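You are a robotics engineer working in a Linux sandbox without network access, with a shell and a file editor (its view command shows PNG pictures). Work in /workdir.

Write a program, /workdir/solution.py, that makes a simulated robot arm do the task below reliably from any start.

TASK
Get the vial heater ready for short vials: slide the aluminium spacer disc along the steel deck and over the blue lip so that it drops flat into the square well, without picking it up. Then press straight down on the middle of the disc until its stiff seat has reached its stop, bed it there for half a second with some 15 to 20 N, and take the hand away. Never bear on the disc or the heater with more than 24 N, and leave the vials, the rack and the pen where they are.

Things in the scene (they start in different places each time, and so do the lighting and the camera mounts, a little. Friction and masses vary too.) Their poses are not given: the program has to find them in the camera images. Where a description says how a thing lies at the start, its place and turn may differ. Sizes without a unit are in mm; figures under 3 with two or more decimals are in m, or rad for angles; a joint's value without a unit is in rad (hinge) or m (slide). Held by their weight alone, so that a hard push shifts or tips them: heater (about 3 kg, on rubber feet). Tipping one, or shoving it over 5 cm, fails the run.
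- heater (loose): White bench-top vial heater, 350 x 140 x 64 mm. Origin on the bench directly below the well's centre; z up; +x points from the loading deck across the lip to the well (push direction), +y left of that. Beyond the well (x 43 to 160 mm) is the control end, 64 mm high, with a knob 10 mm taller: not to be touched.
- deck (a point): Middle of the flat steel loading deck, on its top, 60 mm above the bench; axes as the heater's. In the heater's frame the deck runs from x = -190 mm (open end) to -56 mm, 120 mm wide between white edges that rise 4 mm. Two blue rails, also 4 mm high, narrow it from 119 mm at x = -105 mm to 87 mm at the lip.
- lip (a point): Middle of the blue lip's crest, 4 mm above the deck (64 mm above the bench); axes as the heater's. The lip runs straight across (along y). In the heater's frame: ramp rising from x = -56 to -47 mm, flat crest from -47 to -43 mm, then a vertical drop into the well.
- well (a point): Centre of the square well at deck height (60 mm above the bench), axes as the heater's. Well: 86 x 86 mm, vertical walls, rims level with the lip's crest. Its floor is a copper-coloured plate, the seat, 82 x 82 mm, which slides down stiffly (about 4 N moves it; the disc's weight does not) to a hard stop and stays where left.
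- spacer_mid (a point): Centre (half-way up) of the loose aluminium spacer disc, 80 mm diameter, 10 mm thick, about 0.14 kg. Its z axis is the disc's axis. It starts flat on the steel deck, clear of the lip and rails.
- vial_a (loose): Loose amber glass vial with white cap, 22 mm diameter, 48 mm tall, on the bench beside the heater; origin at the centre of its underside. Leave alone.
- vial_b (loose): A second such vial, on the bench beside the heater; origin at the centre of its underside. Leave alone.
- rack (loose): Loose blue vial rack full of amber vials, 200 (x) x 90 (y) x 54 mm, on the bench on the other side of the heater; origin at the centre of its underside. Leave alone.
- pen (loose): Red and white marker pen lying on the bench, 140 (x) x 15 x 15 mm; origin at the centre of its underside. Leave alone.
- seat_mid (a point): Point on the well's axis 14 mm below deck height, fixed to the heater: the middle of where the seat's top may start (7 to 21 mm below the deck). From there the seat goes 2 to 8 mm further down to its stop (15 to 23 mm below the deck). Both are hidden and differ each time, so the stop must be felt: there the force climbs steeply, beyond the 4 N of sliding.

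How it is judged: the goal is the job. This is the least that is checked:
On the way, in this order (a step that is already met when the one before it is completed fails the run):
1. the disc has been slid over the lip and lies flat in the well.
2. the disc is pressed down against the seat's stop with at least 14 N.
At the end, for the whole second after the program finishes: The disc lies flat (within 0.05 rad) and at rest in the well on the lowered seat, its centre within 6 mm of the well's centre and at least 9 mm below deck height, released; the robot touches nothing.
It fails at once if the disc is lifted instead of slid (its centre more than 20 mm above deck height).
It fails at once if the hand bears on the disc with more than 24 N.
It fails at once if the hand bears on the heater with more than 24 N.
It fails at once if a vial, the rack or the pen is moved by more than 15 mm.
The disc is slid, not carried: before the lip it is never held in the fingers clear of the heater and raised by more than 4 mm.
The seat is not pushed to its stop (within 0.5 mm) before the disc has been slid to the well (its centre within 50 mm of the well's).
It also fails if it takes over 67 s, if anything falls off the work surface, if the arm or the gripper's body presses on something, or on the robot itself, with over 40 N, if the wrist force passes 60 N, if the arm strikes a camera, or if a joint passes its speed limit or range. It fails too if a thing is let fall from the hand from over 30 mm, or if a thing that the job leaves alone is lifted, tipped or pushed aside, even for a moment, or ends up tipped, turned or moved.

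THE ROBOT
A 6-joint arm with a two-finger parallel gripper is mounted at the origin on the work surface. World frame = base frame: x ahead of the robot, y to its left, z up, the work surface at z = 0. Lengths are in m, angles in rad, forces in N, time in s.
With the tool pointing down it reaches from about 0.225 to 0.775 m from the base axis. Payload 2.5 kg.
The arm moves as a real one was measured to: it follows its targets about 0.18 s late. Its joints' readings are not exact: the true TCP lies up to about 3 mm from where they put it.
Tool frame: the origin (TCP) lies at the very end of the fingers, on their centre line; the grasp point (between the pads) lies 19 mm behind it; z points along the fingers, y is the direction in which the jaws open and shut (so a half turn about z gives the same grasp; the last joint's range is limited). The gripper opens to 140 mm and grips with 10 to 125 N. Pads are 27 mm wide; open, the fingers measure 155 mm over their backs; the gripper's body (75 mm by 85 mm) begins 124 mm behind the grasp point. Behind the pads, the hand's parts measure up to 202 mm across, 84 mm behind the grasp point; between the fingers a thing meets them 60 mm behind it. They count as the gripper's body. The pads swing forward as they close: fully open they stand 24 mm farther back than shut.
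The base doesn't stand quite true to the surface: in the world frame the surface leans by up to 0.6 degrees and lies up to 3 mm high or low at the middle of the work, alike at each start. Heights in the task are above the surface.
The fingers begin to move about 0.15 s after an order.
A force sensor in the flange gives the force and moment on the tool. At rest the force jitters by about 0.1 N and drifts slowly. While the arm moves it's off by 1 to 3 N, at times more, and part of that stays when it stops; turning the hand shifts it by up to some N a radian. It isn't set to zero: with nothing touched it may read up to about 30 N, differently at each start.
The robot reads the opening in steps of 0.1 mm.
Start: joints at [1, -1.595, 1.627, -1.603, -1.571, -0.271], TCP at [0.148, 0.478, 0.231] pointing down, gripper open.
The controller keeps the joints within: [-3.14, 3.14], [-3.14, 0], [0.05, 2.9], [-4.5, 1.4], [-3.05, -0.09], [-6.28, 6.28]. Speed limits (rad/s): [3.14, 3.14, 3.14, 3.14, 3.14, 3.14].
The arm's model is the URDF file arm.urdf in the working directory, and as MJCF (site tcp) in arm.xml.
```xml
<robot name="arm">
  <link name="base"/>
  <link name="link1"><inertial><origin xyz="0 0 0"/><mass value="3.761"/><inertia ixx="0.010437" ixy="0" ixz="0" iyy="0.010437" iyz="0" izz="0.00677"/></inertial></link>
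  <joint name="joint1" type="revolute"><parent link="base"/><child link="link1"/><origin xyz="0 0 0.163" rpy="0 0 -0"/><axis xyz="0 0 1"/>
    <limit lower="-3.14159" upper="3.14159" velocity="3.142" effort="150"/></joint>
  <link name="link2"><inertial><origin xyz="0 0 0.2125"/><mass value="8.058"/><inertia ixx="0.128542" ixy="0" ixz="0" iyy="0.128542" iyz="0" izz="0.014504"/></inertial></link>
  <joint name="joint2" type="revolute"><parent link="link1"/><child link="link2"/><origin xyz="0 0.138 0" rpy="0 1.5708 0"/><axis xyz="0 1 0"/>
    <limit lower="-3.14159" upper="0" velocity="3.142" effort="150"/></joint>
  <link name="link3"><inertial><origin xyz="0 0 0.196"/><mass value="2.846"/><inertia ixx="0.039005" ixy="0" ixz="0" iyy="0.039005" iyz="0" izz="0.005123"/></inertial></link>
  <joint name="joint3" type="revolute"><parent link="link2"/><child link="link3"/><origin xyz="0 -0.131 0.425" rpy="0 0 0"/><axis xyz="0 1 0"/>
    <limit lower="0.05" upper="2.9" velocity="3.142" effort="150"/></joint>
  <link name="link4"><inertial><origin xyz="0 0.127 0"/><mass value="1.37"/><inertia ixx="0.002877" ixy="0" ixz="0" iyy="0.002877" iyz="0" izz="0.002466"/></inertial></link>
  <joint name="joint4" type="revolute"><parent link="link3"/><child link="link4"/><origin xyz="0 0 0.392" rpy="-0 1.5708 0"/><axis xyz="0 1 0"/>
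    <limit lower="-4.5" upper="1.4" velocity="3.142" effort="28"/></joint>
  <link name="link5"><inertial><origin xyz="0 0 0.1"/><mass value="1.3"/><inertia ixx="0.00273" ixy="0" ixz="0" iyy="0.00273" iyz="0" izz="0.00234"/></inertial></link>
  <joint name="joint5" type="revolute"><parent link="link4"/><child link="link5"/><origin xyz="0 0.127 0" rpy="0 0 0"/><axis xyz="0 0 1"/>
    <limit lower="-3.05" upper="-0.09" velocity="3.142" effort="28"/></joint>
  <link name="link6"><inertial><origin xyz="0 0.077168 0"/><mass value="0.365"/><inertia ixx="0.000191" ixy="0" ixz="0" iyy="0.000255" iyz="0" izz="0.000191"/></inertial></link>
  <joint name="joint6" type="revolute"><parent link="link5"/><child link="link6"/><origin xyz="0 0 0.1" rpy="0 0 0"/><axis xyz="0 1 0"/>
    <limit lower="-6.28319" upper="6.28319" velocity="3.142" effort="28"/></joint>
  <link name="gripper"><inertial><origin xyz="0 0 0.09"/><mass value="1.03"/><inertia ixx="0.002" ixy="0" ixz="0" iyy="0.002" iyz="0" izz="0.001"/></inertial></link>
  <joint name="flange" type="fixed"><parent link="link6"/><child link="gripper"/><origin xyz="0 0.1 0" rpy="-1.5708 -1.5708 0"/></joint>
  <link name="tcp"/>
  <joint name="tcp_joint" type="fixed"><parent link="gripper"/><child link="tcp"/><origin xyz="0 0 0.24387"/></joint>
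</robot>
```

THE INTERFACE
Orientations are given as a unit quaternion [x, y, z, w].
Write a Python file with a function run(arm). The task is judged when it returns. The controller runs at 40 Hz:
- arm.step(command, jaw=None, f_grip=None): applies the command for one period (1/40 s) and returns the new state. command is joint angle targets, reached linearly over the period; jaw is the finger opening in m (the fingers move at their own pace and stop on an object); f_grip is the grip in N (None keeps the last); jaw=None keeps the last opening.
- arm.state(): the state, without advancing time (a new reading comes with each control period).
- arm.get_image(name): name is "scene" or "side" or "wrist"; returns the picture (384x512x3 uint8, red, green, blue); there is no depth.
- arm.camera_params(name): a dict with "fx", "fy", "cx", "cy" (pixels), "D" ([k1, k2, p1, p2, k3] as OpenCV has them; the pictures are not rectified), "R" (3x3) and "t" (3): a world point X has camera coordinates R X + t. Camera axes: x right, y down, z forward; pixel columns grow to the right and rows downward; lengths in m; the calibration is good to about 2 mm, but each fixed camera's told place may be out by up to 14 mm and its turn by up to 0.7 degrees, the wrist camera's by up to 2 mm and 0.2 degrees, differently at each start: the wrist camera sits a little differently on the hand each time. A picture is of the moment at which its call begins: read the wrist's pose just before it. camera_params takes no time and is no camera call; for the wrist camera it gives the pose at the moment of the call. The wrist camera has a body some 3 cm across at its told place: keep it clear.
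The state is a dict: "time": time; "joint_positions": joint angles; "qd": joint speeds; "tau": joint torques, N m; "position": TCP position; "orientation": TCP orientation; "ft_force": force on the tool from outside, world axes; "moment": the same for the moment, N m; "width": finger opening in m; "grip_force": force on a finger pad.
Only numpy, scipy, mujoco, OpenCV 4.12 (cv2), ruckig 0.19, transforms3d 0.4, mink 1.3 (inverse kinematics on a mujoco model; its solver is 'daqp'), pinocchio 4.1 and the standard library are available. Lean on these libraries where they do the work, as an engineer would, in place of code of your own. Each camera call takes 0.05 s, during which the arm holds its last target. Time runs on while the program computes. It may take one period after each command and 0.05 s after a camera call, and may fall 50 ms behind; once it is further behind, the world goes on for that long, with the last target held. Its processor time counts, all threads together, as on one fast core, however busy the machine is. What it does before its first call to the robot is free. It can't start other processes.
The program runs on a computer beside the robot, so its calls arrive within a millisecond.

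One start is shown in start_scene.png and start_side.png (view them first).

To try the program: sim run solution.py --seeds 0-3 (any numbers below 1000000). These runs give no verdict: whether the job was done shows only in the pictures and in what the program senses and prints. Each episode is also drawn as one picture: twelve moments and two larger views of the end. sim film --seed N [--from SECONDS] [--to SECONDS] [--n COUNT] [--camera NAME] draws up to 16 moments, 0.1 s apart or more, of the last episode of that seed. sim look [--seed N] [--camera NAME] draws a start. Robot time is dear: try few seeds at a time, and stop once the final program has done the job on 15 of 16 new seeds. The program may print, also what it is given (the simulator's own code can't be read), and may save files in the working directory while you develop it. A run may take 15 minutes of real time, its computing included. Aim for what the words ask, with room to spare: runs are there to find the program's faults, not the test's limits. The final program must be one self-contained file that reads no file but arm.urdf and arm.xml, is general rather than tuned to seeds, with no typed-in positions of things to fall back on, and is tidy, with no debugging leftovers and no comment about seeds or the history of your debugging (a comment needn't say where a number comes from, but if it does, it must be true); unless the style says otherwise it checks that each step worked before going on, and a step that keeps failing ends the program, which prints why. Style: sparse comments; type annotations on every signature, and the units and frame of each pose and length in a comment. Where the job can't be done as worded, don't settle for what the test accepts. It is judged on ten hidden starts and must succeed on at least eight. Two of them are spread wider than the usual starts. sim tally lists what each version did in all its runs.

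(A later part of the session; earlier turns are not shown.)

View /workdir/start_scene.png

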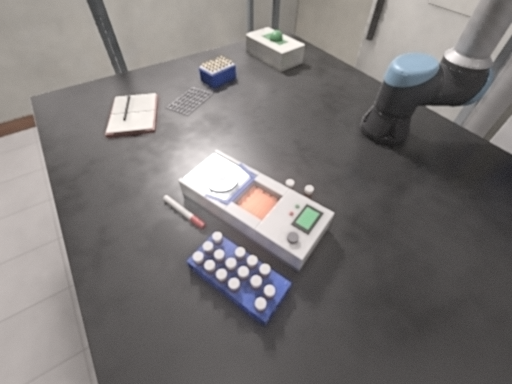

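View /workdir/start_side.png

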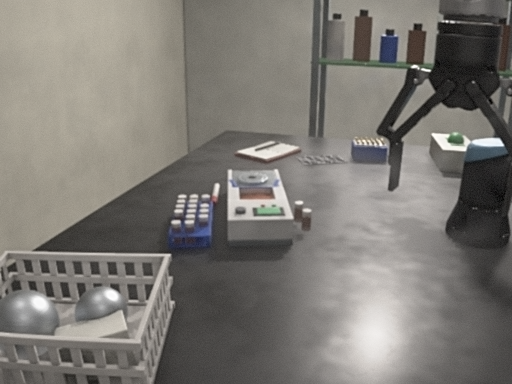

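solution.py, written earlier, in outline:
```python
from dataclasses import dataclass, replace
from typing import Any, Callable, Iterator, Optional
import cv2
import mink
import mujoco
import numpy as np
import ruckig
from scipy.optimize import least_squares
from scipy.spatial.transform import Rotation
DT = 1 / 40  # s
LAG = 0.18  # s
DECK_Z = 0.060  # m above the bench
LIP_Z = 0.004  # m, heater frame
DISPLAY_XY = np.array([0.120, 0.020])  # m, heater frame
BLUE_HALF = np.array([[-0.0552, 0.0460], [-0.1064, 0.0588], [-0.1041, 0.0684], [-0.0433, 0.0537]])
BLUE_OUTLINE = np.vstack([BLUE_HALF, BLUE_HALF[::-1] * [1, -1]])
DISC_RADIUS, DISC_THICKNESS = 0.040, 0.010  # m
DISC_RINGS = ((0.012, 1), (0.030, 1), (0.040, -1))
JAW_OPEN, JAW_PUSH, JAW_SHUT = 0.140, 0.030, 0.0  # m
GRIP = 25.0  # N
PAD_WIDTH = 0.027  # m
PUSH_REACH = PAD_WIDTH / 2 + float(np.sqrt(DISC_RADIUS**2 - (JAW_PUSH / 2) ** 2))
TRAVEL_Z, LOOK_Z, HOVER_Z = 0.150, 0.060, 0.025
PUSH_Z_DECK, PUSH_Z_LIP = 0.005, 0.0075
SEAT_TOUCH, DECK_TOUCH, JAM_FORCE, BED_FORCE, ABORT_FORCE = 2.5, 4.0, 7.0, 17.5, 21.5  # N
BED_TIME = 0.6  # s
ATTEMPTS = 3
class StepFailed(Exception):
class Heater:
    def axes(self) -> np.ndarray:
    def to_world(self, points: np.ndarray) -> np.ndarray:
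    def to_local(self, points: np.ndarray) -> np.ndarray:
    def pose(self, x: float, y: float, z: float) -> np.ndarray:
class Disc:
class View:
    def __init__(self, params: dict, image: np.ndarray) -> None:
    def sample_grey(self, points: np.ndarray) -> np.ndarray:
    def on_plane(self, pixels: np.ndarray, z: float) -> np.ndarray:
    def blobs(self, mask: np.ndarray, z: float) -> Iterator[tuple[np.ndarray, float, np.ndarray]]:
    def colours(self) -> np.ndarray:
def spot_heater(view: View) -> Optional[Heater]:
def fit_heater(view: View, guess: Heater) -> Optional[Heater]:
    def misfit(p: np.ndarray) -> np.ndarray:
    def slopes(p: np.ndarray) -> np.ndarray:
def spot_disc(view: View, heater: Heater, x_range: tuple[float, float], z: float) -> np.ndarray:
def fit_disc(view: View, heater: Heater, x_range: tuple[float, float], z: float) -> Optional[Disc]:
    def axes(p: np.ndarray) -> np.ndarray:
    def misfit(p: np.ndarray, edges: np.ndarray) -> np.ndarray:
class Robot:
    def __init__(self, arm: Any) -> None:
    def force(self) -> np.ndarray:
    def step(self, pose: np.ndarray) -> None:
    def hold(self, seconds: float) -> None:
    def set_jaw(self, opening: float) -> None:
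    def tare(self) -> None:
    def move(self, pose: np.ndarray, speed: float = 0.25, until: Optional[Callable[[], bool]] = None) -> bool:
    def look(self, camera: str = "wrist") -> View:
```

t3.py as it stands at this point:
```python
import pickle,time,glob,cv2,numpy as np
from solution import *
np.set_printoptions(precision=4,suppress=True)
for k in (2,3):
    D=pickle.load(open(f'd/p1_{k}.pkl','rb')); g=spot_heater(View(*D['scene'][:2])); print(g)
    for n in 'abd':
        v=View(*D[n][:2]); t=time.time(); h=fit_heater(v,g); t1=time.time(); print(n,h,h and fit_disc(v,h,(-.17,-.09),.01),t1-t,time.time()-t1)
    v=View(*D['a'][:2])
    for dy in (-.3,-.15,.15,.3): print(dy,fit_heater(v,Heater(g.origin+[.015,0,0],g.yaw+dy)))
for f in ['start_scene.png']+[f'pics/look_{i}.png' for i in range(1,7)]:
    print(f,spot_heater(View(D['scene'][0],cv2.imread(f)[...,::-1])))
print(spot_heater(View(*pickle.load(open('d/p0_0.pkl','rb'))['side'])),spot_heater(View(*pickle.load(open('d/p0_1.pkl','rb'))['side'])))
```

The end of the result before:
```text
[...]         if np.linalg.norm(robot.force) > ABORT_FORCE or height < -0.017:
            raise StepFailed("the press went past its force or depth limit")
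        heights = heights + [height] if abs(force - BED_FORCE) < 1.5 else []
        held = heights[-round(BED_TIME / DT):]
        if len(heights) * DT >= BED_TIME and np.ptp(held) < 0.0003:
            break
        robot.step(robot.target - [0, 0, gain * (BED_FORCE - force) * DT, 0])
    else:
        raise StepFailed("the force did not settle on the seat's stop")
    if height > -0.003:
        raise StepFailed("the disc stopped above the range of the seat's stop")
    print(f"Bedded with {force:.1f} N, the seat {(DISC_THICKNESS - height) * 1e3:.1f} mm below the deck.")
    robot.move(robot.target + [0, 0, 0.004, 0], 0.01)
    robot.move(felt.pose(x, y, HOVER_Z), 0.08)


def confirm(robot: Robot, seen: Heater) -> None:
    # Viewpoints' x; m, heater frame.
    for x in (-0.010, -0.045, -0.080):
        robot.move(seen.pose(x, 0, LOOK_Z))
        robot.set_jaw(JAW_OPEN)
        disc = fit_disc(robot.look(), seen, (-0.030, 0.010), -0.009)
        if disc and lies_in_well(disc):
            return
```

```bash
cd /workdir; cat > t6.py <<'E'
import numpy as np,pickle,time
from solution import *
s0=pickle.load(open('d/p0_0.pkl','rb'))['s']; rng=np.random.default_rng(0)
class A:
    def __init__(s): s.q=s0['joint_positions']; s.v=0
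    def state(s): return s0
    def step(s,q,**k): s.v=max(s.v,abs(q-s.q).max()*40); s.q=q.copy(); return s0
vm=0;bad=0
for i in range(150):
    a=A(); r=Robot(a); H=Heater(np.array([rng.uniform(.36,.72),rng.uniform(-.2,.28),.06]),rng.uniform(.7,2.45))
    try:
        for p in ((-.1,0,TRAVEL_Z),(-.1,0,LOOK_Z),(-.1,0,LOOK_Z),(-.1,0,.02),(-.19,rng.normal()*.01,.025),(-.19,0,.005),(-.05,rng.normal()*1e-4,.0075),(0,0,-.017),(0,0,-.017+1e-9),(-.01,0,LOOK_Z)): r.move(H.pose(*p))
    except Exception as e: bad+=1; print(repr(e),H,np.linalg.norm(H.pose(*p)[:2]))
    vm=max(vm,a.v)
print(vm,bad)
E
python3 t6.py; sim run solution.py --seeds 1000-1007
```

```text
AttributeError("'list' object has no attribute 'shape'") Heater(origin=array([ 0.58930621, -0.07050238,  0.06      ]), yaw=0.7717036668883407) 0.5362942497119653
AttributeError("'list' object has no attribute 'shape'") Heater(origin=array([0.68859201, 0.09118517, 0.06      ]), yaw=1.9766189817219972) 0.7280698103774537
AttributeError("'list' object has no attribute 'shape'") Heater(origin=array([ 0.65370728, -0.19868552,  0.06      ]), yaw=2.2004574840282465) 0.7654512327192937
AttributeError("'list' object has no attribute 'shape'") Heater(origin=array([0.42323602, 0.21432588, 0.06      ]), yaw=1.6475571354359104) 0.4458885190655151
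AttributeError("'list' object has no attribute 'shape'") Heater(origin=array([ 0.37019508, -0.14034403,  0.06      ]), yaw=1.8735927257138532) 0.46433870483930073
AttributeError("'list' object has no attribute 'shape'") Heater(origin=array([0.49812392, 0.27866077, 0.06      ]), yaw=2.4164618428584026) 0.61104524466277
AttributeError("'list' object has no attribute 'shape'") Heater(origin=array([ 0.60784082, -0.01331772,  0.06      ]), yaw=0.9364188837892196) 0.5565452333819549
AttributeError("'list' object has no attribute 'shape'") Heater(origin=array([0.47168708, 0.03320097, 0.06      ]), yaw=2.256603710110751) 0.5368387129573002
AttributeError("'list' object has no attribute 'shape'") Heater(origin=array([ 0.56575074, -0.04550269,  0.06      ]), yaw=1.7400250528494694) 0.6001432504203338
AttributeError("'list' object has no attribute 'shape'") Heater(origin=array([ 0.68049877, -0.09096436,  0.06      ]), yaw=1.7905775032005744) 0.7271727878103217
AttributeError("'list' object has no attribute 'shape'") Heater(origin=array([ 0.64335539, -0.08510267,  0.06      ]), yaw=2.233847403918732) 0.7237147143445705
AttributeError("'list' object has no attribute 'shape'") Heater(origin=array([0.41410061, 0.0161629 , 0.06      ]), yaw=2.093567473002765) 0.46935104757020635
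AttributeError("'list' object has no attribute 'shape'") Heater(origin=array([ 0.50563866, -0.10471374,  0.06      ]), yaw=0.8588178298334633) 0.475836620730993
AttributeError("'list' object has no attribute 'shape'") Heater(origin=array([ 0.60191816, -0.10423259,  0.06      ]), yaw=2.3486979433863713) 0.6946252667285554
AttributeError("'list' object has no attribute 'shape'") Heater(origin=array([0.58647893, 0.24503419, 0.06      ]), yaw=1.470660020752622) 0.5945687560878079
AttributeError("'list' object has no attribute 'shape'") Heater(origin=array([0.71823474, 0.25549296, 0.06      ]), yaw=1.5050789937909181) 0.7285027159793527
AttributeError("'list' object has no attribute 'shape'") Heater(origin=array([0.55055238, 0.17717714, 0.06      ]), yaw=1.425647736372424) 0.5417661259247687
AttributeError("'list' object has no attribute 'shape'") Heater(origin=array([ 0.69554149, -0.14483234,  0.06      ]), yaw=1.9757764548835415) 0.7721311290039076
AttributeError("'list' object has no attribute 'shape'") Heater(origin=array([0.36529427, 0.21454724, 0.06      ]), yaw=2.4170913201161026) 0.46447855600565613
AttributeError("'list' object has no attribute 'shape'") Heater(origin=array([0.71014637, 0.22716907, 0.06      ]), yaw=2.1391541982003734) 0.7772192503688484
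AttributeError("'list' object has no attribute 'shape'") Heater(origin=array([0.64867701, 0.24329448, 0.06      ]), yaw=1.165727976511512) 0.6277949781751015
AttributeError("'list' object has no attribute 'shape'") Heater(origin=array([ 0.69516623, -0.18055486,  0.06      ]), yaw=1.9810108423989814) 0.7838485094816737
AttributeError("'list' object has no attribute 'shape'") Heater(origin=array([ 0.61891912, -0.19232397,  0.06      ]), yaw=2.0264142541237495) 0.7204563694795215
AttributeError("'list' object has no attribute 'shape'") Heater(origin=array([0.3837897 , 0.20383229, 0.06      ]), yaw=0.8167075153424275) 0.34143411271336455
AttributeError("'list' object has no attribute 'shape'") Heater(origin=array([0.70778235, 0.06987128, 0.06      ]), yaw=1.1530130380491315) 0.667556020265197
AttributeError("'list' object has no attribute 'shape'") Heater(origin=array([ 0.44131299, -0.14021374,  0.06      ]), yaw=1.204578824763261) 0.4679686028931326
AttributeError("'list' object has no attribute 'shape'") Heater(origin=array([0.65149588, 0.06902846, 0.06      ]), yaw=1.2047371252546184) 0.6161831846969075
AttributeError("'list' object has no attribute 'shape'") Heater(origin=array([0.58554233, 0.26035727, 0.06      ]), yaw=1.3464577194104415) 0.5863676056275828
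AttributeError("'list' object has no attribute 'shape'") Heater(origin=array([ 0.66538483, -0.1301727 ,  0.06      ]), yaw=1.4113930893092217) 0.6886677073246096
AttributeError("'list' object has no attribute 'shape'") Heater(origin=array([ 6.56174261e-01, -6.15662062e-04,  6.00000000e-02]), yaw=2.15215697423668) 0.7160566175580771
AttributeError("'list' object has no attribute 'shape'") Heater(origin=array([0.38830681, 0.113255  , 0.06      ]), yaw=1.179235922549225) 0.35076235042056214
AttributeError("'list' object has no attribute 'shape'") Heater(origin=array([0.40565416, 0.21509358, 0.06      ]), yaw=0.8040622653005923) 0.3654474004881165
AttributeError("'list' object has no attribute 'shape'") Heater(origin=array([0.53598584, 0.26870191, 0.06      ]), yaw=2.0574595791781998) 0.6100117893889154
AttributeError("'list' object has no attribute 'shape'") Heater(origin=array([0.67072327, 0.22302744, 0.06      ]), yaw=1.5937363847013795) 0.684174110741238
AttributeError("'list' object has no attribute 'shape'") Heater(origin=array([ 0.47373968, -0.11229806,  0.06      ]), yaw=2.2401717122821223) 0.5687212976859782
AttributeError("'list' object has no attribute 'shape'") Heater(origin=array([0.70502891, 0.244343  , 0.06      ]), yaw=2.0094348807780698) 0.7631600101557545
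AttributeError("'list' object has no attribute 'shape'") Heater(origin=array([0.41084876, 0.12162969, 0.06      ]), yaw=1.9505824391458173) 0.44884299990449267
AttributeError("'list' object has no attribute 'shape'") Heater(origin=array([0.68769208, 0.06947237, 0.06      ]), yaw=1.7120878511209772) 0.7023953342957114
AttributeError("'list' object has no attribute 'shape'") Heater(origin=array([ 0.5484365 , -0.15731089,  0.06      ]), yaw=2.418399712971736) 0.6622556891631172
AttributeError("'list' object has no attribute 'shape'") Heater(origin=array([0.63815371, 0.26956754, 0.06      ]), yaw=1.7322725495616633) 0.6761764235100817
AttributeError("'list' object has no attribute 'shape'") Heater(origin=array([ 0.60210959, -0.10634845,  0.06      ]), yaw=1.7109538119062537) 0.6494073424774449
AttributeError("'list' object has no attribute 'shape'") Heater(origin=array([0.3860155 , 0.03998696, 0.06      ]), yaw=2.002170588744635) 0.4308390414101523
AttributeError("'list' object has no attribute 'shape'") Heater(origin=array([0.38264238, 0.14842281, 0.06      ]), yaw=0.8535938018291018) 0.32522649583486724
AttributeError("'list' object has no attribute 'shape'") Heater(origin=array([0.53002812, 0.23805853, 0.06      ]), yaw=2.0403549560430267) 0.5942304657653042
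AttributeError("'list' object has no attribute 'shape'") Heater(origin=array([ 0.38648265, -0.1662434 ,  0.06      ]), yaw=2.220495015107809) 0.5101379866626743
AttributeError("'list' object has no attribute 'shape'") Heater(origin=array([0.41887563, 0.12339205, 0.06      ]), yaw=1.2565304287301466) 0.38899384123982933
AttributeError("'list' object has no attribute 'shape'") Heater(origin=array([0.54268915, 0.17903955, 0.06      ]), yaw=0.8623045821659163) 0.4886222985683003
AttributeError("'list' object has no attribute 'shape'") Heater(origin=array([0.65092923, 0.0346461 , 0.06      ]), yaw=2.4302168333936844) 0.7273214064650889
AttributeError("'list' object has no attribute 'shape'") Heater(origin=array([0.64833013, 0.03100504, 0.06      ]), yaw=2.1236846123143622) 0.7029295274127882
AttributeError("'list' object has no attribute 'shape'") Heater(origin=array([ 0.68892867, -0.1686702 ,  0.06      ]), yaw=2.161229356927201) 0.7860047041438826
AttributeError("'list' object has no attribute 'shape'") Heater(origin=array([0.71784964, 0.17497144, 0.06      ]), yaw=1.5496864928642786) 0.7196569348365931
AttributeError("'list' object has no attribute 'shape'") Heater(origin=array([0.39125335, 0.140041  , 0.06      ]), yaw=2.0810205914840054) 0.4432440017131475
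AttributeError("'list' object has no attribute 'shape'") Heater(origin=array([ 0.64679011, -0.09184235,  0.06      ]), yaw=1.334038913347996) 0.6513734456089431
AttributeError("'list' object has no attribute 'shape'") Heater(origin=array([ 0.40054092, -0.00466506,  0.06      ]), yaw=0.700526207687115) 0.331380860408416
AttributeError("'list' object has no attribute 'shape'") Heater(origin=array([0.4100154 , 0.13781717, 0.06      ]), yaw=2.136930404690618) 0.46671989113551476
AttributeError("'list' object has no attribute 'shape'") Heater(origin=array([0.51267833, 0.27025058, 0.06      ]), yaw=2.404472708491622) 0.6208561767827949
AttributeError("'list' object has no attribute 'shape'") Heater(origin=array([0.68898156, 0.02855059, 0.06      ]), yaw=2.211625921919899) 0.7505441280368759
AttributeError("'list' object has no attribute 'shape'") Heater(origin=array([0.63635482, 0.0739287 , 0.06      ]), yaw=0.8642290185082859) 0.5714361185954107
AttributeError("'list' object has no attribute 'shape'") Heater(origin=array([0.53142011, 0.00569901, 0.06      ]), yaw=1.441540525198283) 0.526886998462562
AttributeError("'list' object has no attribute 'shape'") Heater(origin=array([0.69615681, 0.12834422, 0.06      ]), yaw=2.141617377187351) 0.7514899978208633
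AttributeError("'list' object has no attribute 'shape'") Heater(origin=array([0.37447856, 0.14151368, 0.06      ]), yaw=1.6957952449608769) 0.3892504628969727
AttributeError("'list' object has no attribute 'shape'") Heater(origin=array([0.65276787, 0.27856494, 0.06      ]), yaw=1.3134709198938044) 0.6531466237269561
AttributeError("'list' object has no attribute 'shape'") Heater(origin=array([0.631098  , 0.01082989, 0.06      ]), yaw=1.729665191501126) 0.6528639873270619
AttributeError("'list' object has no attribute 'shape'") Heater(origin=array([ 0.46082966, -0.10850357,  0.06      ]), yaw=2.2101624975205905) 0.5536654890503853
AttributeError("'list' object has no attribute 'shape'") Heater(origin=array([ 0.68357656, -0.15871403,  0.06      ]), yaw=1.9182702880965623) 0.7608334882402977
AttributeError("'list' object has no attribute 'shape'") Heater(origin=array([ 0.60292751, -0.02584546,  0.06      ]), yaw=1.2773177068643877) 0.5867318090487892
AttributeError("'list' object has no attribute 'shape'") Heater(origin=array([ 0.54438252, -0.18847366,  0.06      ]), yaw=0.9858941594896733) 0.5596343268871261
AttributeError("'list' object has no attribute 'shape'") Heater(origin=array([ 0.56046078, -0.09322237,  0.06      ]), yaw=1.6760582695872863) 0.6025987316992089
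AttributeError("'list' object has no attribute 'shape'") Heater(origin=array([0.61803025, 0.11010161, 0.06      ]), yaw=1.7698426974816022) 0.6379180196210747
AttributeError("'list' object has no attribute 'shape'") Heater(origin=array([ 0.5667761 , -0.01079035,  0.06      ]), yaw=2.436040650017529) 0.6473353599790372
AttributeError("'list' object has no attribute 'shape'") Heater(origin=array([0.57238581, 0.13418325, 0.06      ]), yaw=0.9389509750265507) 0.5161016605756885
AttributeError("'list' object has no attribute 'shape'") Heater(origin=array([ 0.68439891, -0.03596353,  0.06      ]), yaw=1.118151495459741) 0.6529164107449626
AttributeError("'list' object has no attribute 'shape'") Heater(origin=array([ 0.53157183, -0.07704799,  0.06      ]), yaw=0.8271521101345617) 0.4877237391577422
AttributeError("'list' object has no attribute 'shape'") Heater(origin=array([0.4287997 , 0.26825583, 0.06      ]), yaw=0.8880851496757577) 0.4124299425338601
AttributeError("'list' object has no attribute 'shape'") Heater(origin=array([0.44363213, 0.15940275, 0.06      ]), yaw=1.8264833336405433) 0.47309027788579683
AttributeError("'list' object has no attribute 'shape'") Heater(origin=array([0.48698763, 0.04951988, 0.06      ]), yaw=1.446762001527922) 0.4772123177797757
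AttributeError("'list' object has no attribute 'shape'") Heater(origin=array([ 0.70020887, -0.12196653,  0.06      ]), yaw=2.191091581809857) 0.7851242870099066
AttributeError("'list' object has no attribute 'shape'") Heater(origin=array([0.52804207, 0.19552087, 0.06      ]), yaw=1.8912010697478718) 0.5685105070381374
AttributeError("'list' object has no attribute 'shape'") Heater(origin=array([0.60885773, 0.23822757, 0.06      ]), yaw=2.1399124829155305) 0.6804011996689787
AttributeError("'list' object has no attribute 'shape'") Heater(origin=array([0.39120528, 0.004411  , 0.06      ]), yaw=1.394315802518494) 0.3852999748796258
AttributeError("'list' object has no attribute 'shape'") Heater(origin=array([ 0.3941196 , -0.19764828,  0.06      ]), yaw=1.2651114064119622) 0.4673012218065189
AttributeError("'list' object has no attribute 'shape'") Heater(origin=array([ 0.65904994, -0.11690545,  0.06      ]), yaw=1.7261621208971611) 0.708173455518298
AttributeError("'list' object has no attribute 'shape'") Heater(origin=array([0.71298287, 0.07578719, 0.06      ]), yaw=2.4208357364684874) 0.7881743390011413
AttributeError("'list' object has no attribute 'shape'") Heater(origin=array([0.67985636, 0.10311593, 0.06      ]), yaw=1.3236379561590002) 0.6554202909553348
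AttributeError("'list' object has no attribute 'shape'") Heater(origin=array([ 0.63991588, -0.11836232,  0.06      ]), yaw=1.7100964107265337) 0.6889960829783569
AttributeError("'list' object has no attribute 'shape'") Heater(origin=array([ 0.63377518, -0.14728261,  0.06      ]), yaw=1.7936466829189712) 0.7000753010496519
AttributeError("'list' object has no attribute 'shape'") Heater(origin=array([0.60983444, 0.0810302 , 0.06      ]), yaw=1.9825506345027517) 0.6499428350146601
AttributeError("'list' object has no attribute 'shape'") Heater(origin=array([ 0.46323679, -0.0900072 ,  0.06      ]), yaw=1.9167786856606823) 0.5301348966779489
AttributeError("'list' object has no attribute 'shape'") Heater(origin=array([0.70986147, 0.12215237, 0.06      ]), yaw=1.629628215617196) 0.7160893674135704
AttributeError("'list' object has no attribute 'shape'") Heater(origin=array([ 0.53134015, -0.07602829,  0.06      ]), yaw=0.9732370924337116) 0.5008833744169077
AttributeError("'list' object has no attribute 'shape'") Heater(origin=array([ 0.60400756, -0.02296567,  0.06      ]), yaw=1.7075136596333413) 0.6295769112871652
AttributeError("'list' object has no attribute 'shape'") Heater(origin=array([ 0.49956272, -0.12090433,  0.06      ]), yaw=2.234632563325769) 0.5956398672709858
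AttributeError("'list' object has no attribute 'shape'") Heater(origin=array([0.43136065, 0.10541615, 0.06      ]), yaw=2.080479022360967) 0.48049270128707666
AttributeError("'list' object has no attribute 'shape'") Heater(origin=array([0.40235097, 0.04286686, 0.06      ]), yaw=2.1271432116532702) 0.45709818779799877
< truncated lines 95-121 >
...'list' object has no attribute 'shape'") Heater(origin=array([0.6074694 , 0.08140682, 0.06      ]), yaw=0.9017381678874002) 0.5454527184536423
AttributeError("'list' object has no attribute 'shape'") Heater(origin=array([0.42582344, 0.00202163, 0.06      ]), yaw=1.3621464157151457) 0.4162849699849985
AttributeError("'list' object has no attribute 'shape'") Heater(origin=array([ 0.58450221, -0.01881755,  0.06      ]), yaw=1.939874095751741) 0.6306183320864904
AttributeError("'list' object has no attribute 'shape'") Heater(origin=array([0.62960394, 0.1209895 , 0.06      ]), yaw=1.4513987132658346) 0.6180736327235269
AttributeError("'list' object has no attribute 'shape'") Heater(origin=array([ 0.62998407, -0.12130753,  0.06      ]), yaw=1.9062780396278223) 0.6971266732475087
AttributeError("'list' object has no attribute 'shape'") Heater(origin=array([ 0.63055429, -0.06860904,  0.06      ]), yaw=2.3415460593661575) 0.7141483337823635
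AttributeError("'list' object has no attribute 'shape'") Heater(origin=array([0.44708507, 0.15139844, 0.06      ]), yaw=1.6207940533778378) 0.4550093212653776
AttributeError("'list' object has no attribute 'shape'") Heater(origin=array([ 0.63232816, -0.14378892,  0.06      ]), yaw=1.1328471357084977) 0.6347644750247404
AttributeError("'list' object has no attribute 'shape'") Heater(origin=array([0.67565439, 0.08879877, 0.06      ]), yaw=2.081703132177169) 0.7245529287238589
AttributeError("'list' object has no attribute 'shape'") Heater(origin=array([0.49561418, 0.03721562, 0.06      ]), yaw=1.5268172928356782) 0.4952015428999777
AttributeError("'list' object has no attribute 'shape'") Heater(origin=array([0.66653493, 0.22674222, 0.06      ]), yaw=0.8321583122319208) 0.6183831362051017
AttributeError("'list' object has no attribute 'shape'") Heater(origin=array([0.50426812, 0.26581572, 0.06      ]), yaw=0.8249650448435949) 0.47692473387022755
AttributeError("'list' object has no attribute 'shape'") Heater(origin=array([ 0.40675447, -0.02428145,  0.06      ]), yaw=1.3665774623915938) 0.40533444488664744
AttributeError("'list' object has no attribute 'shape'") Heater(origin=array([0.51117078, 0.26188547, 0.06      ]), yaw=1.5030059957177704) 0.5298090171539938
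AttributeError("'list' object has no attribute 'shape'") Heater(origin=array([ 0.38379969, -0.18664837,  0.06      ]), yaw=1.86540311695912) 0.500149462569476
AttributeError("'list' object has no attribute 'shape'") Heater(origin=array([ 0.64633181, -0.04072932,  0.06      ]), yaw=1.1299356122409019) 0.6177462186856517
AttributeError("'list' object has no attribute 'shape'") Heater(origin=array([ 0.41371565, -0.15802634,  0.06      ]), yaw=1.9900431269939862) 0.5183469374536575
AttributeError("'list' object has no attribute 'shape'") Heater(origin=array([ 0.54363204, -0.12634181,  0.06      ]), yaw=1.0949004714873365) 0.5423534750903201
AttributeError("'list' object has no attribute 'shape'") Heater(origin=array([ 0.59407107, -0.06838066,  0.06      ]), yaw=2.022892622725064) 0.6571169886792049
AttributeError("'list' object has no attribute 'shape'") Heater(origin=array([0.51434177, 0.20185425, 0.06      ]), yaw=0.7254478548817839) 0.4599362744179777
AttributeError("'list' object has no attribute 'shape'") Heater(origin=array([ 0.53964335, -0.10456362,  0.06      ]), yaw=2.326645149022231) 0.6335577744289903
AttributeError("'list' object has no attribute 'shape'") Heater(origin=array([0.57504442, 0.21205285, 0.06      ]), yaw=1.5166664444498172) 0.5805787369100123
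AttributeError("'list' object has no attribute 'shape'") Heater(origin=array([0.70428048, 0.14397176, 0.06      ]), yaw=2.296184206722027) 0.7737191140081557
AttributeError("'list' object has no attribute 'shape'") Heater(origin=array([ 0.40405232, -0.14027427,  0.06      ]), yaw=1.7784230630198397) 0.48687327541314296
AttributeError("'list' object has no attribute 'shape'") Heater(origin=array([0.42257814, 0.1658424 , 0.06      ]), yaw=2.1953709813797078) 0.48845678340256293
AttributeError("'list' object has no attribute 'shape'") Heater(origin=array([0.50220465, 0.17920735, 0.06      ]), yaw=1.5137365253070851) 0.5028057485037767
AttributeError("'list' object has no attribute 'shape'") Heater(origin=array([0.71216932, 0.00142388, 0.06      ]), yaw=2.4284240219051276) 0.790393917315879
AttributeError("'list' object has no attribute 'shape'") Heater(origin=array([ 0.64154918, -0.06957488,  0.06      ]), yaw=1.6900707789613478) 0.6749147751552735
AttributeError("'list' object has no attribute 'shape'") Heater(origin=array([0.3723865, 0.273776 , 0.06     ]), yaw=2.130432750386336) 0.4655761775643413
AttributeError("'list' object has no attribute 'shape'") Heater(origin=array([ 0.45292687, -0.08130332,  0.06      ]), yaw=2.0520786131705346) 0.5273517845935748
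0 150
seed 1000: stopped at 0.55 s: the program stopped with an error, or used up its computing time (0.55 s)
  peaks (forces smoothed over 0.04 s; joint_speed as a share of its limit): {'wrist_N': 0.02, 'joint_speed': 0.0}
  printed:
    Traceback (most recent call last):
      File "/workdir/solution.py", line 427, in run
        seen, disc = survey(robot)
                     ~~~~~~^^^^^^^
      File "/workdir/solution.py", line 294, in survey
        robot.move(rough.pose(-0.100, 0, TRAVEL_Z))
        ~~~~~~~~~~^^^^^^^^^^^^^^^^^^^^^^^^^^^^^^^^^
      File "/workdir/solution.py", line 273, in move
        self.step(path.at_time(min(t, path.duration))[0])
        ~~~~~~~~~^^^^^^^^^^^^^^^^^^^^^^^^^^^^^^^^^^^^^^^^
      File "/workdir/solution.py", line 231, in step
        self.task.set_target(mink.SE3.from_rotation_and_translation(mink.SO3.from_matrix(down), pose[:3]))
                             ~~~~~~~~~~~~~~~~~~~~~~~~~~~~~~~~~~~~~~^^^^^^^^^^^^^^^^^^^^^^^^^^^^^^^^^^^^^^
    AttributeError: 'list' object has no attribute 'shape'
seed 1001: stopped at 0.55 s: the program stopped with an error, or used up its computing time (0.55 s)
  peaks (forces smoothed over 0.04 s; joint_speed as a share of its limit): {'wrist_N': 0.02, 'joint_speed': 0.0}
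  printed:
    Traceback (most recent call last):
      File "/workdir/solution.py", line 427, in run
        seen, disc = survey(robot)
                     ~~~~~~^^^^^^^
      File "/workdir/solution.py", line 294, in survey
        robot.move(rough.pose(-0.100, 0, TRAVEL_Z))
        ~~~~~~~~~~^^^^^^^^^^^^^^^^^^^^^^^^^^^^^^^^^
      File "/workdir/solution.py", line 273, in move
        self.step(path.at_time(min(t, path.duration))[0])
        ~~~~~~~~~^^^^^^^^^^^^^^^^^^^^^^^^^^^^^^^^^^^^^^^^
      File "/workdir/solution.py", line 231, in step
        self.task.set_target(mink.SE3.from_rotation_and_translation(mink.SO3.from_matrix(down), pose[:3]))
                             ~~~~~~~~~~~~~~~~~~~~~~~~~~~~~~~~~~~~~~^^^^^^^^^^^^^^^^^^^^^^^^^^^^^^^^^^^^^^
    AttributeError: 'list' object has no attribute 'shape'
seed 1002: stopped at 0.55 s: the program stopped with an error, or used up its computing time (0.55 s)
  peaks (forces smoothed over 0.04 s; joint_speed as a share of its limit): {'wrist_N': 0.02, 'joint_speed': 0.0}
  printed:
    Traceback (most recent call last):
      File "/workdir/solution.py", line 427, in run
        seen, disc = survey(robot)
                     ~~~~~~^^^^^^^
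      File "/workdir/solution.py", line 294, in survey
        robot.move(rough.pose(-0.100, 0, TRAVEL_Z))
        ~~~~~~~~~~^^^^^^^^^^^^^^^^^^^^^^^^^^^^^^^^^
      File "/workdir/solution.py", line 273, in move
        self.step(path.at_time(min(t, path.duration))[0])
        ~~~~~~~~~^^^^^^^^^^^^^^^^^^^^^^^^^^^^^^^^^^^^^^^^
      File "/workdir/solution.py", line 231, in step
        self.task.set_target(mink.SE3.from_rotation_and_translation(mink.SO3.from_matrix(down), pose[:3]))
                             ~~~~~~~~~~~~~~~~~~~~~~~~~~~~~~~~~~~~~~^^^^^^^^^^^^^^^^^^^^^^^^^^^^^^^^^^^^^^
    AttributeError: 'list' object has no attribute 'shape'
seed 1003: stopped at 0.55 s: the program stopped with an error, or used up its computing time (0.55 s)
  peaks (forces smoothed over 0.04 s; joint_speed as a share of its limit): {'wrist_N': 0.02, 'joint_speed': 0.0}
  printed:
    Traceback (most recent call last):
      File "/workdir/solution.py", line 427, in run
        seen, disc = survey(robot)
                     ~~~~~~^^^^^^^
      File "/workdir/solution.py", line 294, in survey
        robot.move(rough.pose(-0.100, 0, TRAVEL_Z))
        ~~~~~~~~~~^^^^^^^^^^^^^^^^^^^^^^^^^^^^^^^^^
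      File "/workdir/solution.py", line 273, in move
        self.step(path.at_time(min(t, path.duration))[0])
        ~~~~~~~~~^^^^^^^^^^^^^^^^^^^^^^^^^^^^^^^^^^^^^^^^
      File "/workdir/solution.py", line 231, in step
        self.task.set_target(mink.SE3.from_rotation_and_translation(mink.SO3.from_matrix(down), pose[:3]))
                             ~~~~~~~~~~~~~~~~~~~~~~~~~~~~~~~~~~~~~~^^^^^^^^^^^^^^^^^^^^^^^^^^^^^^^^^^^^^^
    AttributeError: 'list' object has no attribute 'shape'
seed 1004: stopped at 0.55 s: the program stopped with an error, or used up its computing time (0.55 s)
  peaks (forces smoothed over 0.04 s; joint_speed as a share of its limit): {'wrist_N': 0.02, 'joint_speed': 0.0}
  printed:
    Traceback (most recent call last):
      File "/workdir/solution.py", line 427, in run
        seen, disc = survey(robot)
                     ~~~~~~^^^^^^^
      File "/workdir/solution.py", line 294, in survey
        robot.move(rough.pose(-0.100, 0, TRAVEL_Z))
        ~~~~~~~~~~^^^^^^^^^^^^^^^^^^^^^^^^^^^^^^^^^
      File "/workdir/solution.py", line 273, in move
        self.step(path.at_time(min(t, path.duration))[0])
        ~~~~~~~~~^^^^^^^^^^^^^^^^^^^^^^^^^^^^^^^^^^^^^^^^
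      File "/workdir/solution.py", line 231, in step
        self.task.set_target(mink.SE3.from_rotation_and_translation(mink.SO3.from_matrix(down), pose[:3]))
                             ~~~~~~~~~~~~~~~~~~~~~~~~~~~~~~~~~~~~~~^^^^^^^^^^^^^^^^^^^^^^^^^^^^^^^^^^^^^^
    AttributeError: 'list' object has no attribute 'shape'
seed 1005: stopped at 0.55 s: the program stopped with an error, or used up its computing time (0.55 s)
  peaks (forces smoothed over 0.04 s; joint_speed as a share of its limit): {'wrist_N': 0.02, 'joint_speed': 0.0}
  printed:
    Traceback (most recent call last):
      File "/workdir/solution.py", line 427, in run
        seen, disc = survey(robot)
                     ~~~~~~^^^^^^^
      File "/workdir/solution.py", line 294, in survey
        robot.move(rough.pose(-0.100, 0, TRAVEL_Z))
        ~~~~~~~~~~^^^^^^^^^^^^^^^^^^^^^^^^^^^^^^^^^
      File "/workdir/solution.py", line 273, in move
        self.step(path.at_time(min(t, path.duration))[0])
        ~~~~~~~~~^^^^^^^^^^^^^^^^^^^^^^^^^^^^^^^^^^^^^^^^
      File "/workdir/solution.py", line 231, in step
        self.task.set_target(mink.SE3.from_rotation_and_translation(mink.SO3.from_matrix(down), pose[:3]))
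                             ~~~~~~~~~~~~~~~~~~~~~~~~~~~~~~~~~~~~~~^^^^^^^^^^^^^^^^^^^^^^^^^^^^^^^^^^^^^^
    AttributeError: 'list' object has no attribute 'shape'
seed 1006: stopped at 0.55 s: the program stopped with an error, or used up its computing time (0.55 s)
  peaks (forces smoothed over 0.04 s; joint_speed as a share of its limit): {'wrist_N': 0.02, 'joint_speed': 0.0}
  printed:
    Traceback (most recent call last):
      File "/workdir/solution.py", line 427, in run
        seen, disc = survey(robot)
                     ~~~~~~^^^^^^^
      File "/workdir/solution.py", line 294, in survey
        robot.move(rough.pose(-0.100, 0, TRAVEL_Z))
        ~~~~~~~~~~^^^^^^^^^^^^^^^^^^^^^^^^^^^^^^^^^
      File "/workdir/solution.py", line 273, in move
        self.step(path.at_time(min(t, path.duration))[0])
        ~~~~~~~~~^^^^^^^^^^^^^^^^^^^^^^^^^^^^^^^^^^^^^^^^
      File "/workdir/solution.py", line 231, in step
        self.task.set_target(mink.SE3.from_rotation_and_translation(mink.SO3.from_matrix(down), pose[:3]))
                             ~~~~~~~~~~~~~~~~~~~~~~~~~~~~~~~~~~~~~~^^^^^^^^^^^^^^^^^^^^^^^^^^^^^^^^^^^^^^
    AttributeError: 'list' object has no attribute 'shape'
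seed 1007: stopped at 0.55 s: the program stopped with an error, or used up its computing time (0.55 s)
  peaks (forces smoothed over 0.04 s; joint_speed as a share of its limit): {'wrist_N': 0.03, 'joint_speed': 0.0}
  printed:
    Traceback (most recent call last):
      File "/workdir/solution.py", line 427, in run
        seen, disc = survey(robot)
                     ~~~~~~^^^^^^^
      File "/workdir/solution.py", line 294, in survey
        robot.move(rough.pose(-0.100, 0, TRAVEL_Z))
        ~~~~~~~~~~^^^^^^^^^^^^^^^^^^^^^^^^^^^^^^^^^
      File "/workdir/solution.py", line 273, in move
        self.step(path.at_time(min(t, path.duration))[0])
        ~~~~~~~~~^^^^^^^^^^^^^^^^^^^^^^^^^^^^^^^^^^^^^^^^
      File "/workdir/solution.py", line 231, in step
        self.task.set_target(mink.SE3.from_rotation_and_translation(mink.SO3.from_matrix(down), pose[:3]))
                             ~~~~~~~~~~~~~~~~~~~~~~~~~~~~~~~~~~~~~~^^^^^^^^^^^^^^^^^^^^^^^^^^^^^^^^^^^^^^
    AttributeError: 'list' object has no attribute 'shape'
seed 1000 drawn, picture: /workdir/pics/film_19_1000.png
seed 1001 drawn, picture: /workdir/pics/film_19_1001.png
seed 1002 drawn, picture: /workdir/pics/film_19_1002.png
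seed 1003 drawn, picture: /workdir/pics/film_19_1003.png
seed 1004 drawn, picture: /workdir/pics/film_19_1004.png
seed 1005 drawn, picture: /workdir/pics/film_19_1005.png
seed 1006 drawn, picture: /workdir/pics/film_19_1006.png
seed 1007 drawn, picture: /workdir/pics/film_19_1007.png
8 run
```

```bash
cd /workdir; sed -i 's/self.step(path.at_time(min(t, path.duration))\[0\])/self.step(np.array(path.at_time(min(t, path.duration))[0]))/' solution.py; python3 t6.py | tail -20
```

```text
1.734073199514219 0
```

```bash
cd /workdir; sim run solution.py --seeds 2000-2003
```

```text
seed 2000: ran (43.73 s)
  peaks (forces smoothed over 0.04 s; joint_speed as a share of its limit): {'wrist_N': 17.84, 'joint_speed': 0.29}
  printed:
    Bedded with 17.3 N, the seat 19.8 mm below the deck.
    Done: the disc lies flat on the lowered seat.
seed 2001: ran (41.98 s)
  peaks (forces smoothed over 0.04 s; joint_speed as a share of its limit): {'wrist_N': 17.46, 'joint_speed': 0.36}
  printed:
    Bedded with 17.2 N, the seat 20.0 mm below the deck.
    Done: the disc lies flat on the lowered seat.
seed 2002: ran (44.63 s, 0.05 s of it while the program computed)
  peaks (forces smoothed over 0.04 s; joint_speed as a share of its limit): {'wrist_N': 16.9, 'joint_speed': 0.25}
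  printed:
    Bedded with 16.8 N, the seat 22.4 mm below the deck.
    Done: the disc lies flat on the lowered seat.
seed 2003: ran (39.53 s)
  peaks (forces smoothed over 0.04 s; joint_speed as a share of its limit): {'wrist_N': 18.58, 'joint_speed': 0.37}
  printed:
    Bedded with 17.5 N, the seat 16.1 mm below the deck.
    Done: the disc lies flat on the lowered seat.
seed 2000 drawn, picture: /workdir/pics/film_23_2000.png
seed 2001 drawn, picture: /workdir/pics/film_23_2001.png
seed 2002 drawn, picture: /workdir/pics/film_23_2002.png
seed 2003 drawn, picture: /workdir/pics/film_23_2003.png
4 run
```

```bash
cd /workdir; sim run solution.py --seeds 2004-2009 | grep -v drawn
```

```text
seed 2004: ran (43.4 s)
  peaks (forces smoothed over 0.04 s; joint_speed as a share of its limit): {'wrist_N': 17.35, 'joint_speed': 0.31}
  printed:
    Bedded with 17.0 N, the seat 18.7 mm below the deck.
    Done: the disc lies flat on the lowered seat.
seed 2005: ran (44.38 s)
  peaks (forces smoothed over 0.04 s; joint_speed as a share of its limit): {'wrist_N': 18.28, 'joint_speed': 0.35}
  printed:
    Bedded with 17.3 N, the seat 21.0 mm below the deck.
    Done: the disc lies flat on the lowered seat.
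seed 2006: ran (44.88 s)
  peaks (forces smoothed over 0.04 s; joint_speed as a share of its limit): {'wrist_N': 18.14, 'joint_speed': 0.27}
  printed:
    Bedded with 17.1 N, the seat 22.9 mm below the deck.
    Done: the disc lies flat on the lowered seat.
seed 2007: ran (45.4 s)
  peaks (forces smoothed over 0.04 s; joint_speed as a share of its limit): {'wrist_N': 17.51, 'joint_speed': 0.32}
  printed:
    Bedded with 16.9 N, the seat 21.6 mm below the deck.
    Done: the disc lies flat on the lowered seat.
seed 2008: ran (42.4 s)
  peaks (forces smoothed over 0.04 s; joint_speed as a share of its limit): {'wrist_N': 17.49, 'joint_speed': 0.25}
  printed:
    Bedded with 16.9 N, the seat 19.1 mm below the deck.
    Done: the disc lies flat on the lowered seat.
seed 2009: ran (45.13 s)
  peaks (forces smoothed over 0.04 s; joint_speed as a share of its limit): {'wrist_N': 17.74, 'joint_speed': 0.28}
  printed:
    Bedded with 17.1 N, the seat 22.0 mm below the deck.
    Done: the disc lies flat on the lowered seat.
6 run
```

```bash
cd /workdir; sim run solution.py --seeds 2010-2015 | grep -v drawn; python3 - <<'E'
import cv2,glob,numpy as np
ims=[cv2.imread(glob.glob(f'pics/film_*_{s}.png')[0]) for s in range(2000,2016)]
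e=[cv2.resize(i[675:,:600],(400,300)) for i in ims]
cv2.imwrite('m.png',np.vstack([np.hstack(e[i:i+4]) for i in range(0,16,4)]))
e=[np.hstack([i[:225,:300],i[450:675,900:]])[:,:] for i in ims]
e=[np.hstack([x[40:,40:240],x[40:,340:540]]) for x in e]
cv2.imwrite('m2.png',np.vstack([np.hstack(e[i:i+4]) for i in range(0,16,4)]))
E
sim tally
```

View /workdir/m.png

View /workdir/m2.png

```text
seed 2010: ran (43.38 s)
  peaks (forces smoothed over 0.04 s; joint_speed as a share of its limit): {'wrist_N': 17.54, 'joint_speed': 0.25}
  printed:
    Bedded with 17.0 N, the seat 19.0 mm below the deck.
    Done: the disc lies flat on the lowered seat.
seed 2011: ran (43.48 s)
  peaks (forces smoothed over 0.04 s; joint_speed as a share of its limit): {'wrist_N': 17.36, 'joint_speed': 0.25}
  printed:
    Bedded with 16.8 N, the seat 16.6 mm below the deck.
    Done: the disc lies flat on the lowered seat.
seed 2012: ran (42.98 s)
  peaks (forces smoothed over 0.04 s; joint_speed as a share of its limit): {'wrist_N': 16.95, 'joint_speed': 0.26}
  printed:
    Bedded with 17.0 N, the seat 19.9 mm below the deck.
    Done: the disc lies flat on the lowered seat.
seed 2013: ran (42.23 s)
  peaks (forces smoothed over 0.04 s; joint_speed as a share of its limit): {'wrist_N': 18.01, 'joint_speed': 0.34}
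  printed:
    Bedded with 17.5 N, the seat 17.2 mm below the deck.
    Done: the disc lies flat on the lowered seat.
seed 2014: ran (43.88 s)
  peaks (forces smoothed over 0.04 s; joint_speed as a share of its limit): {'wrist_N': 17.35, 'joint_speed': 0.29}
  printed:
    Bedded with 16.9 N, the seat 20.6 mm below the deck.
    Done: the disc lies flat on the lowered seat.
seed 2015: ran (42.4 s)
  peaks (forces smoothed over 0.04 s; joint_speed as a share of its limit): {'wrist_N': 17.53, 'joint_speed': 0.35}
  printed:
    Bedded with 16.8 N, the seat 18.3 mm below the deck.
    Done: the disc lies flat on the lowered seat.
6 run
version 1, probe0.py: 2 runs, on seeds 0-1; peak wrist force 0 N, highest fall 0 mm, largest shift of a thing to be left alone 0 mm
version 2, probe1.py: 2 runs, on seeds 0-1; peak wrist force 8 N, highest fall 0 mm, largest shift of a thing to be left alone 0 mm
version 3, dev.py: 2 runs, on seeds 0-1; peak wrist force 17 N, highest fall 3 mm, largest shift of a thing to be left alone 0 mm
version 4, short.py: 1 runs, on seeds 0; peak wrist force 18 N, highest fall 2 mm, largest shift of a thing to be left alone 0 mm
version 5, dev.py: 4 runs, on seeds 2-5; peak wrist force 18 N, highest fall 3 mm, largest shift of a thing to be left alone 0 mm
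version 6, solution.py: 8 runs, on seeds 1000-1007; peak wrist force 0 N, highest fall 0 mm, largest shift of a thing to be left alone 0 mm
version 7, solution.py as it stands: 16 runs, on seeds 2000-2015; peak wrist force 19 N, highest fall 5 mm, largest shift of a thing to be left alone 0 mm
```

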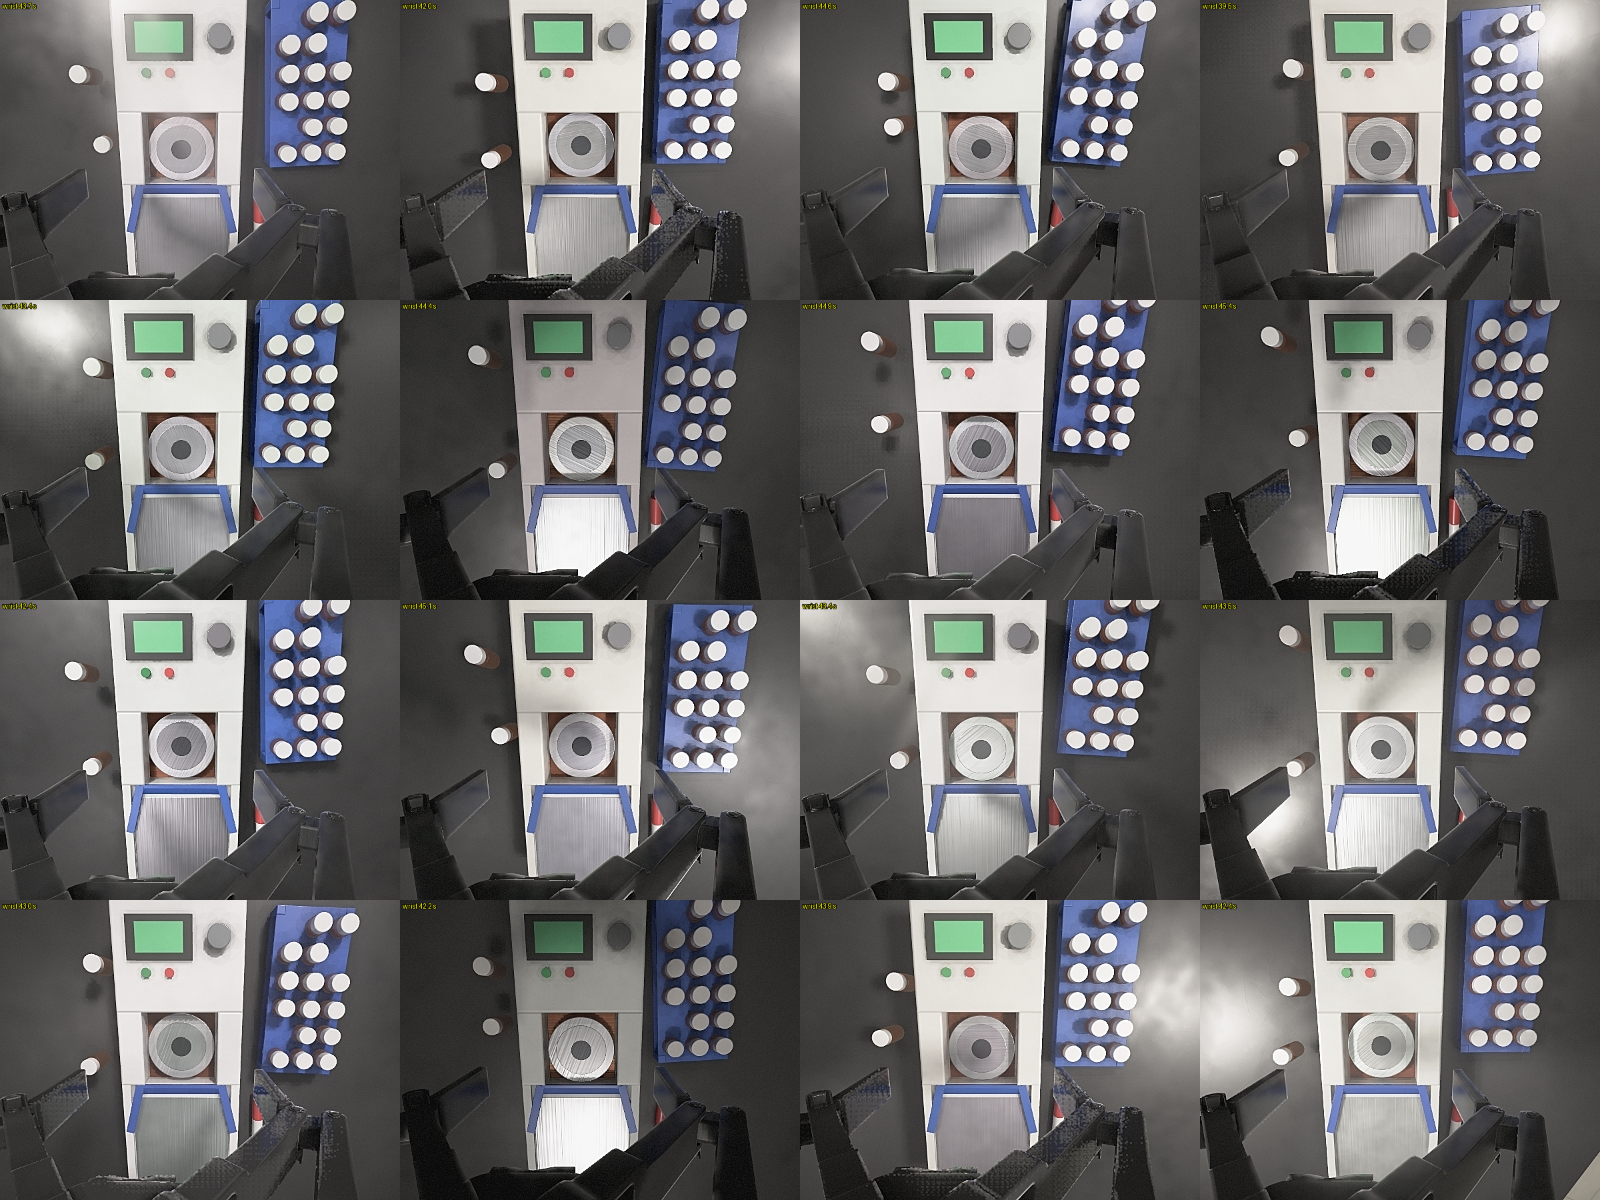

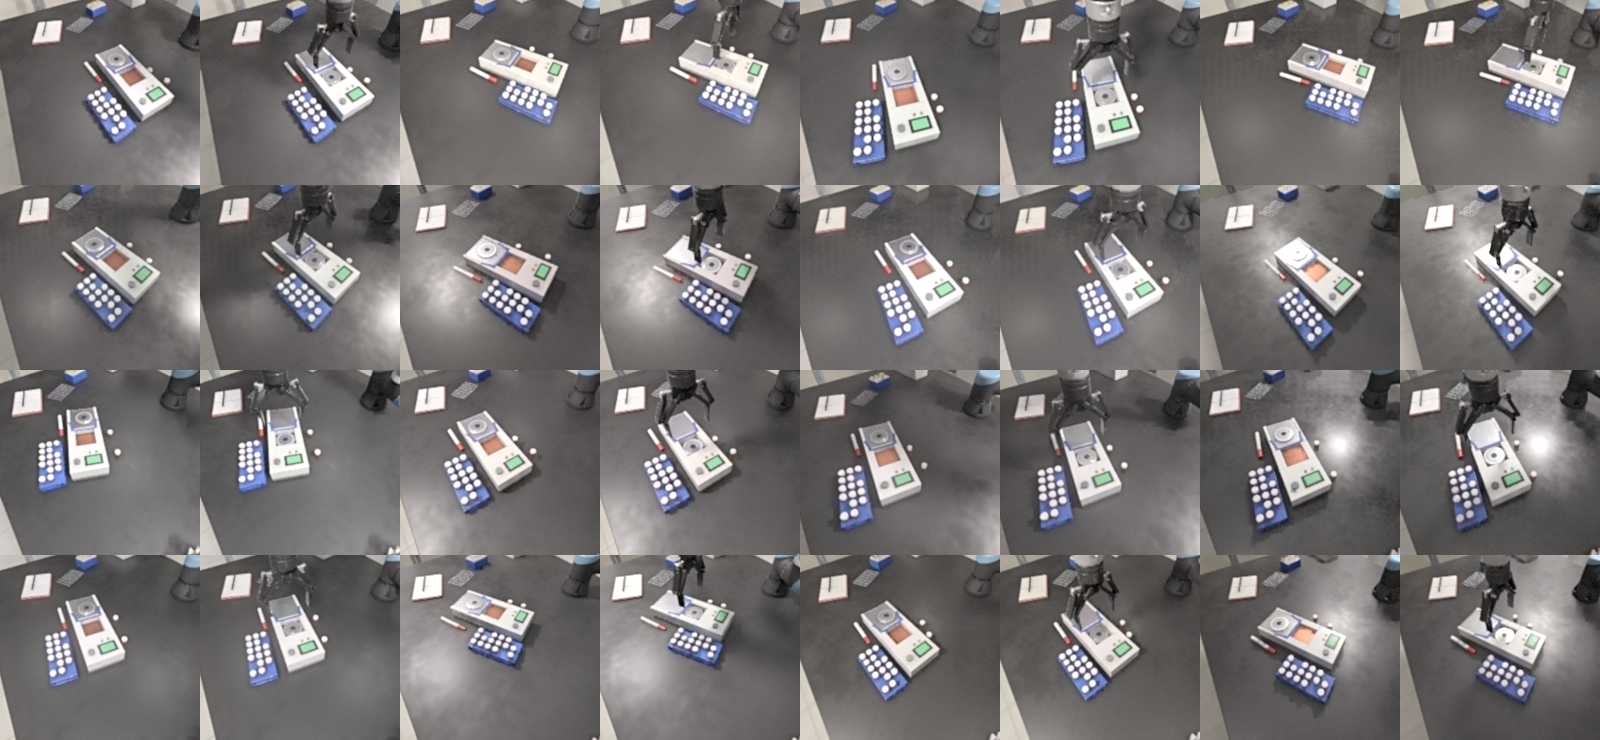

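```bash
cd /workdir; rm -rf d __pycache__ base.py p1body.py probe?.py t?.py pl.py wrap.py dev.py short.py looks.txt m.png m2.png; ls; sim tally | tail -1
```

```text
arm.urdf
arm.xml
pics
solution.py
start_scene.png
start_side.png
version 7, solution.py as it stands: 16 runs, on seeds 2000-2015; peak wrist force 19 N, highest fall 5 mm, largest shift of a thing to be left alone 0 mm
```

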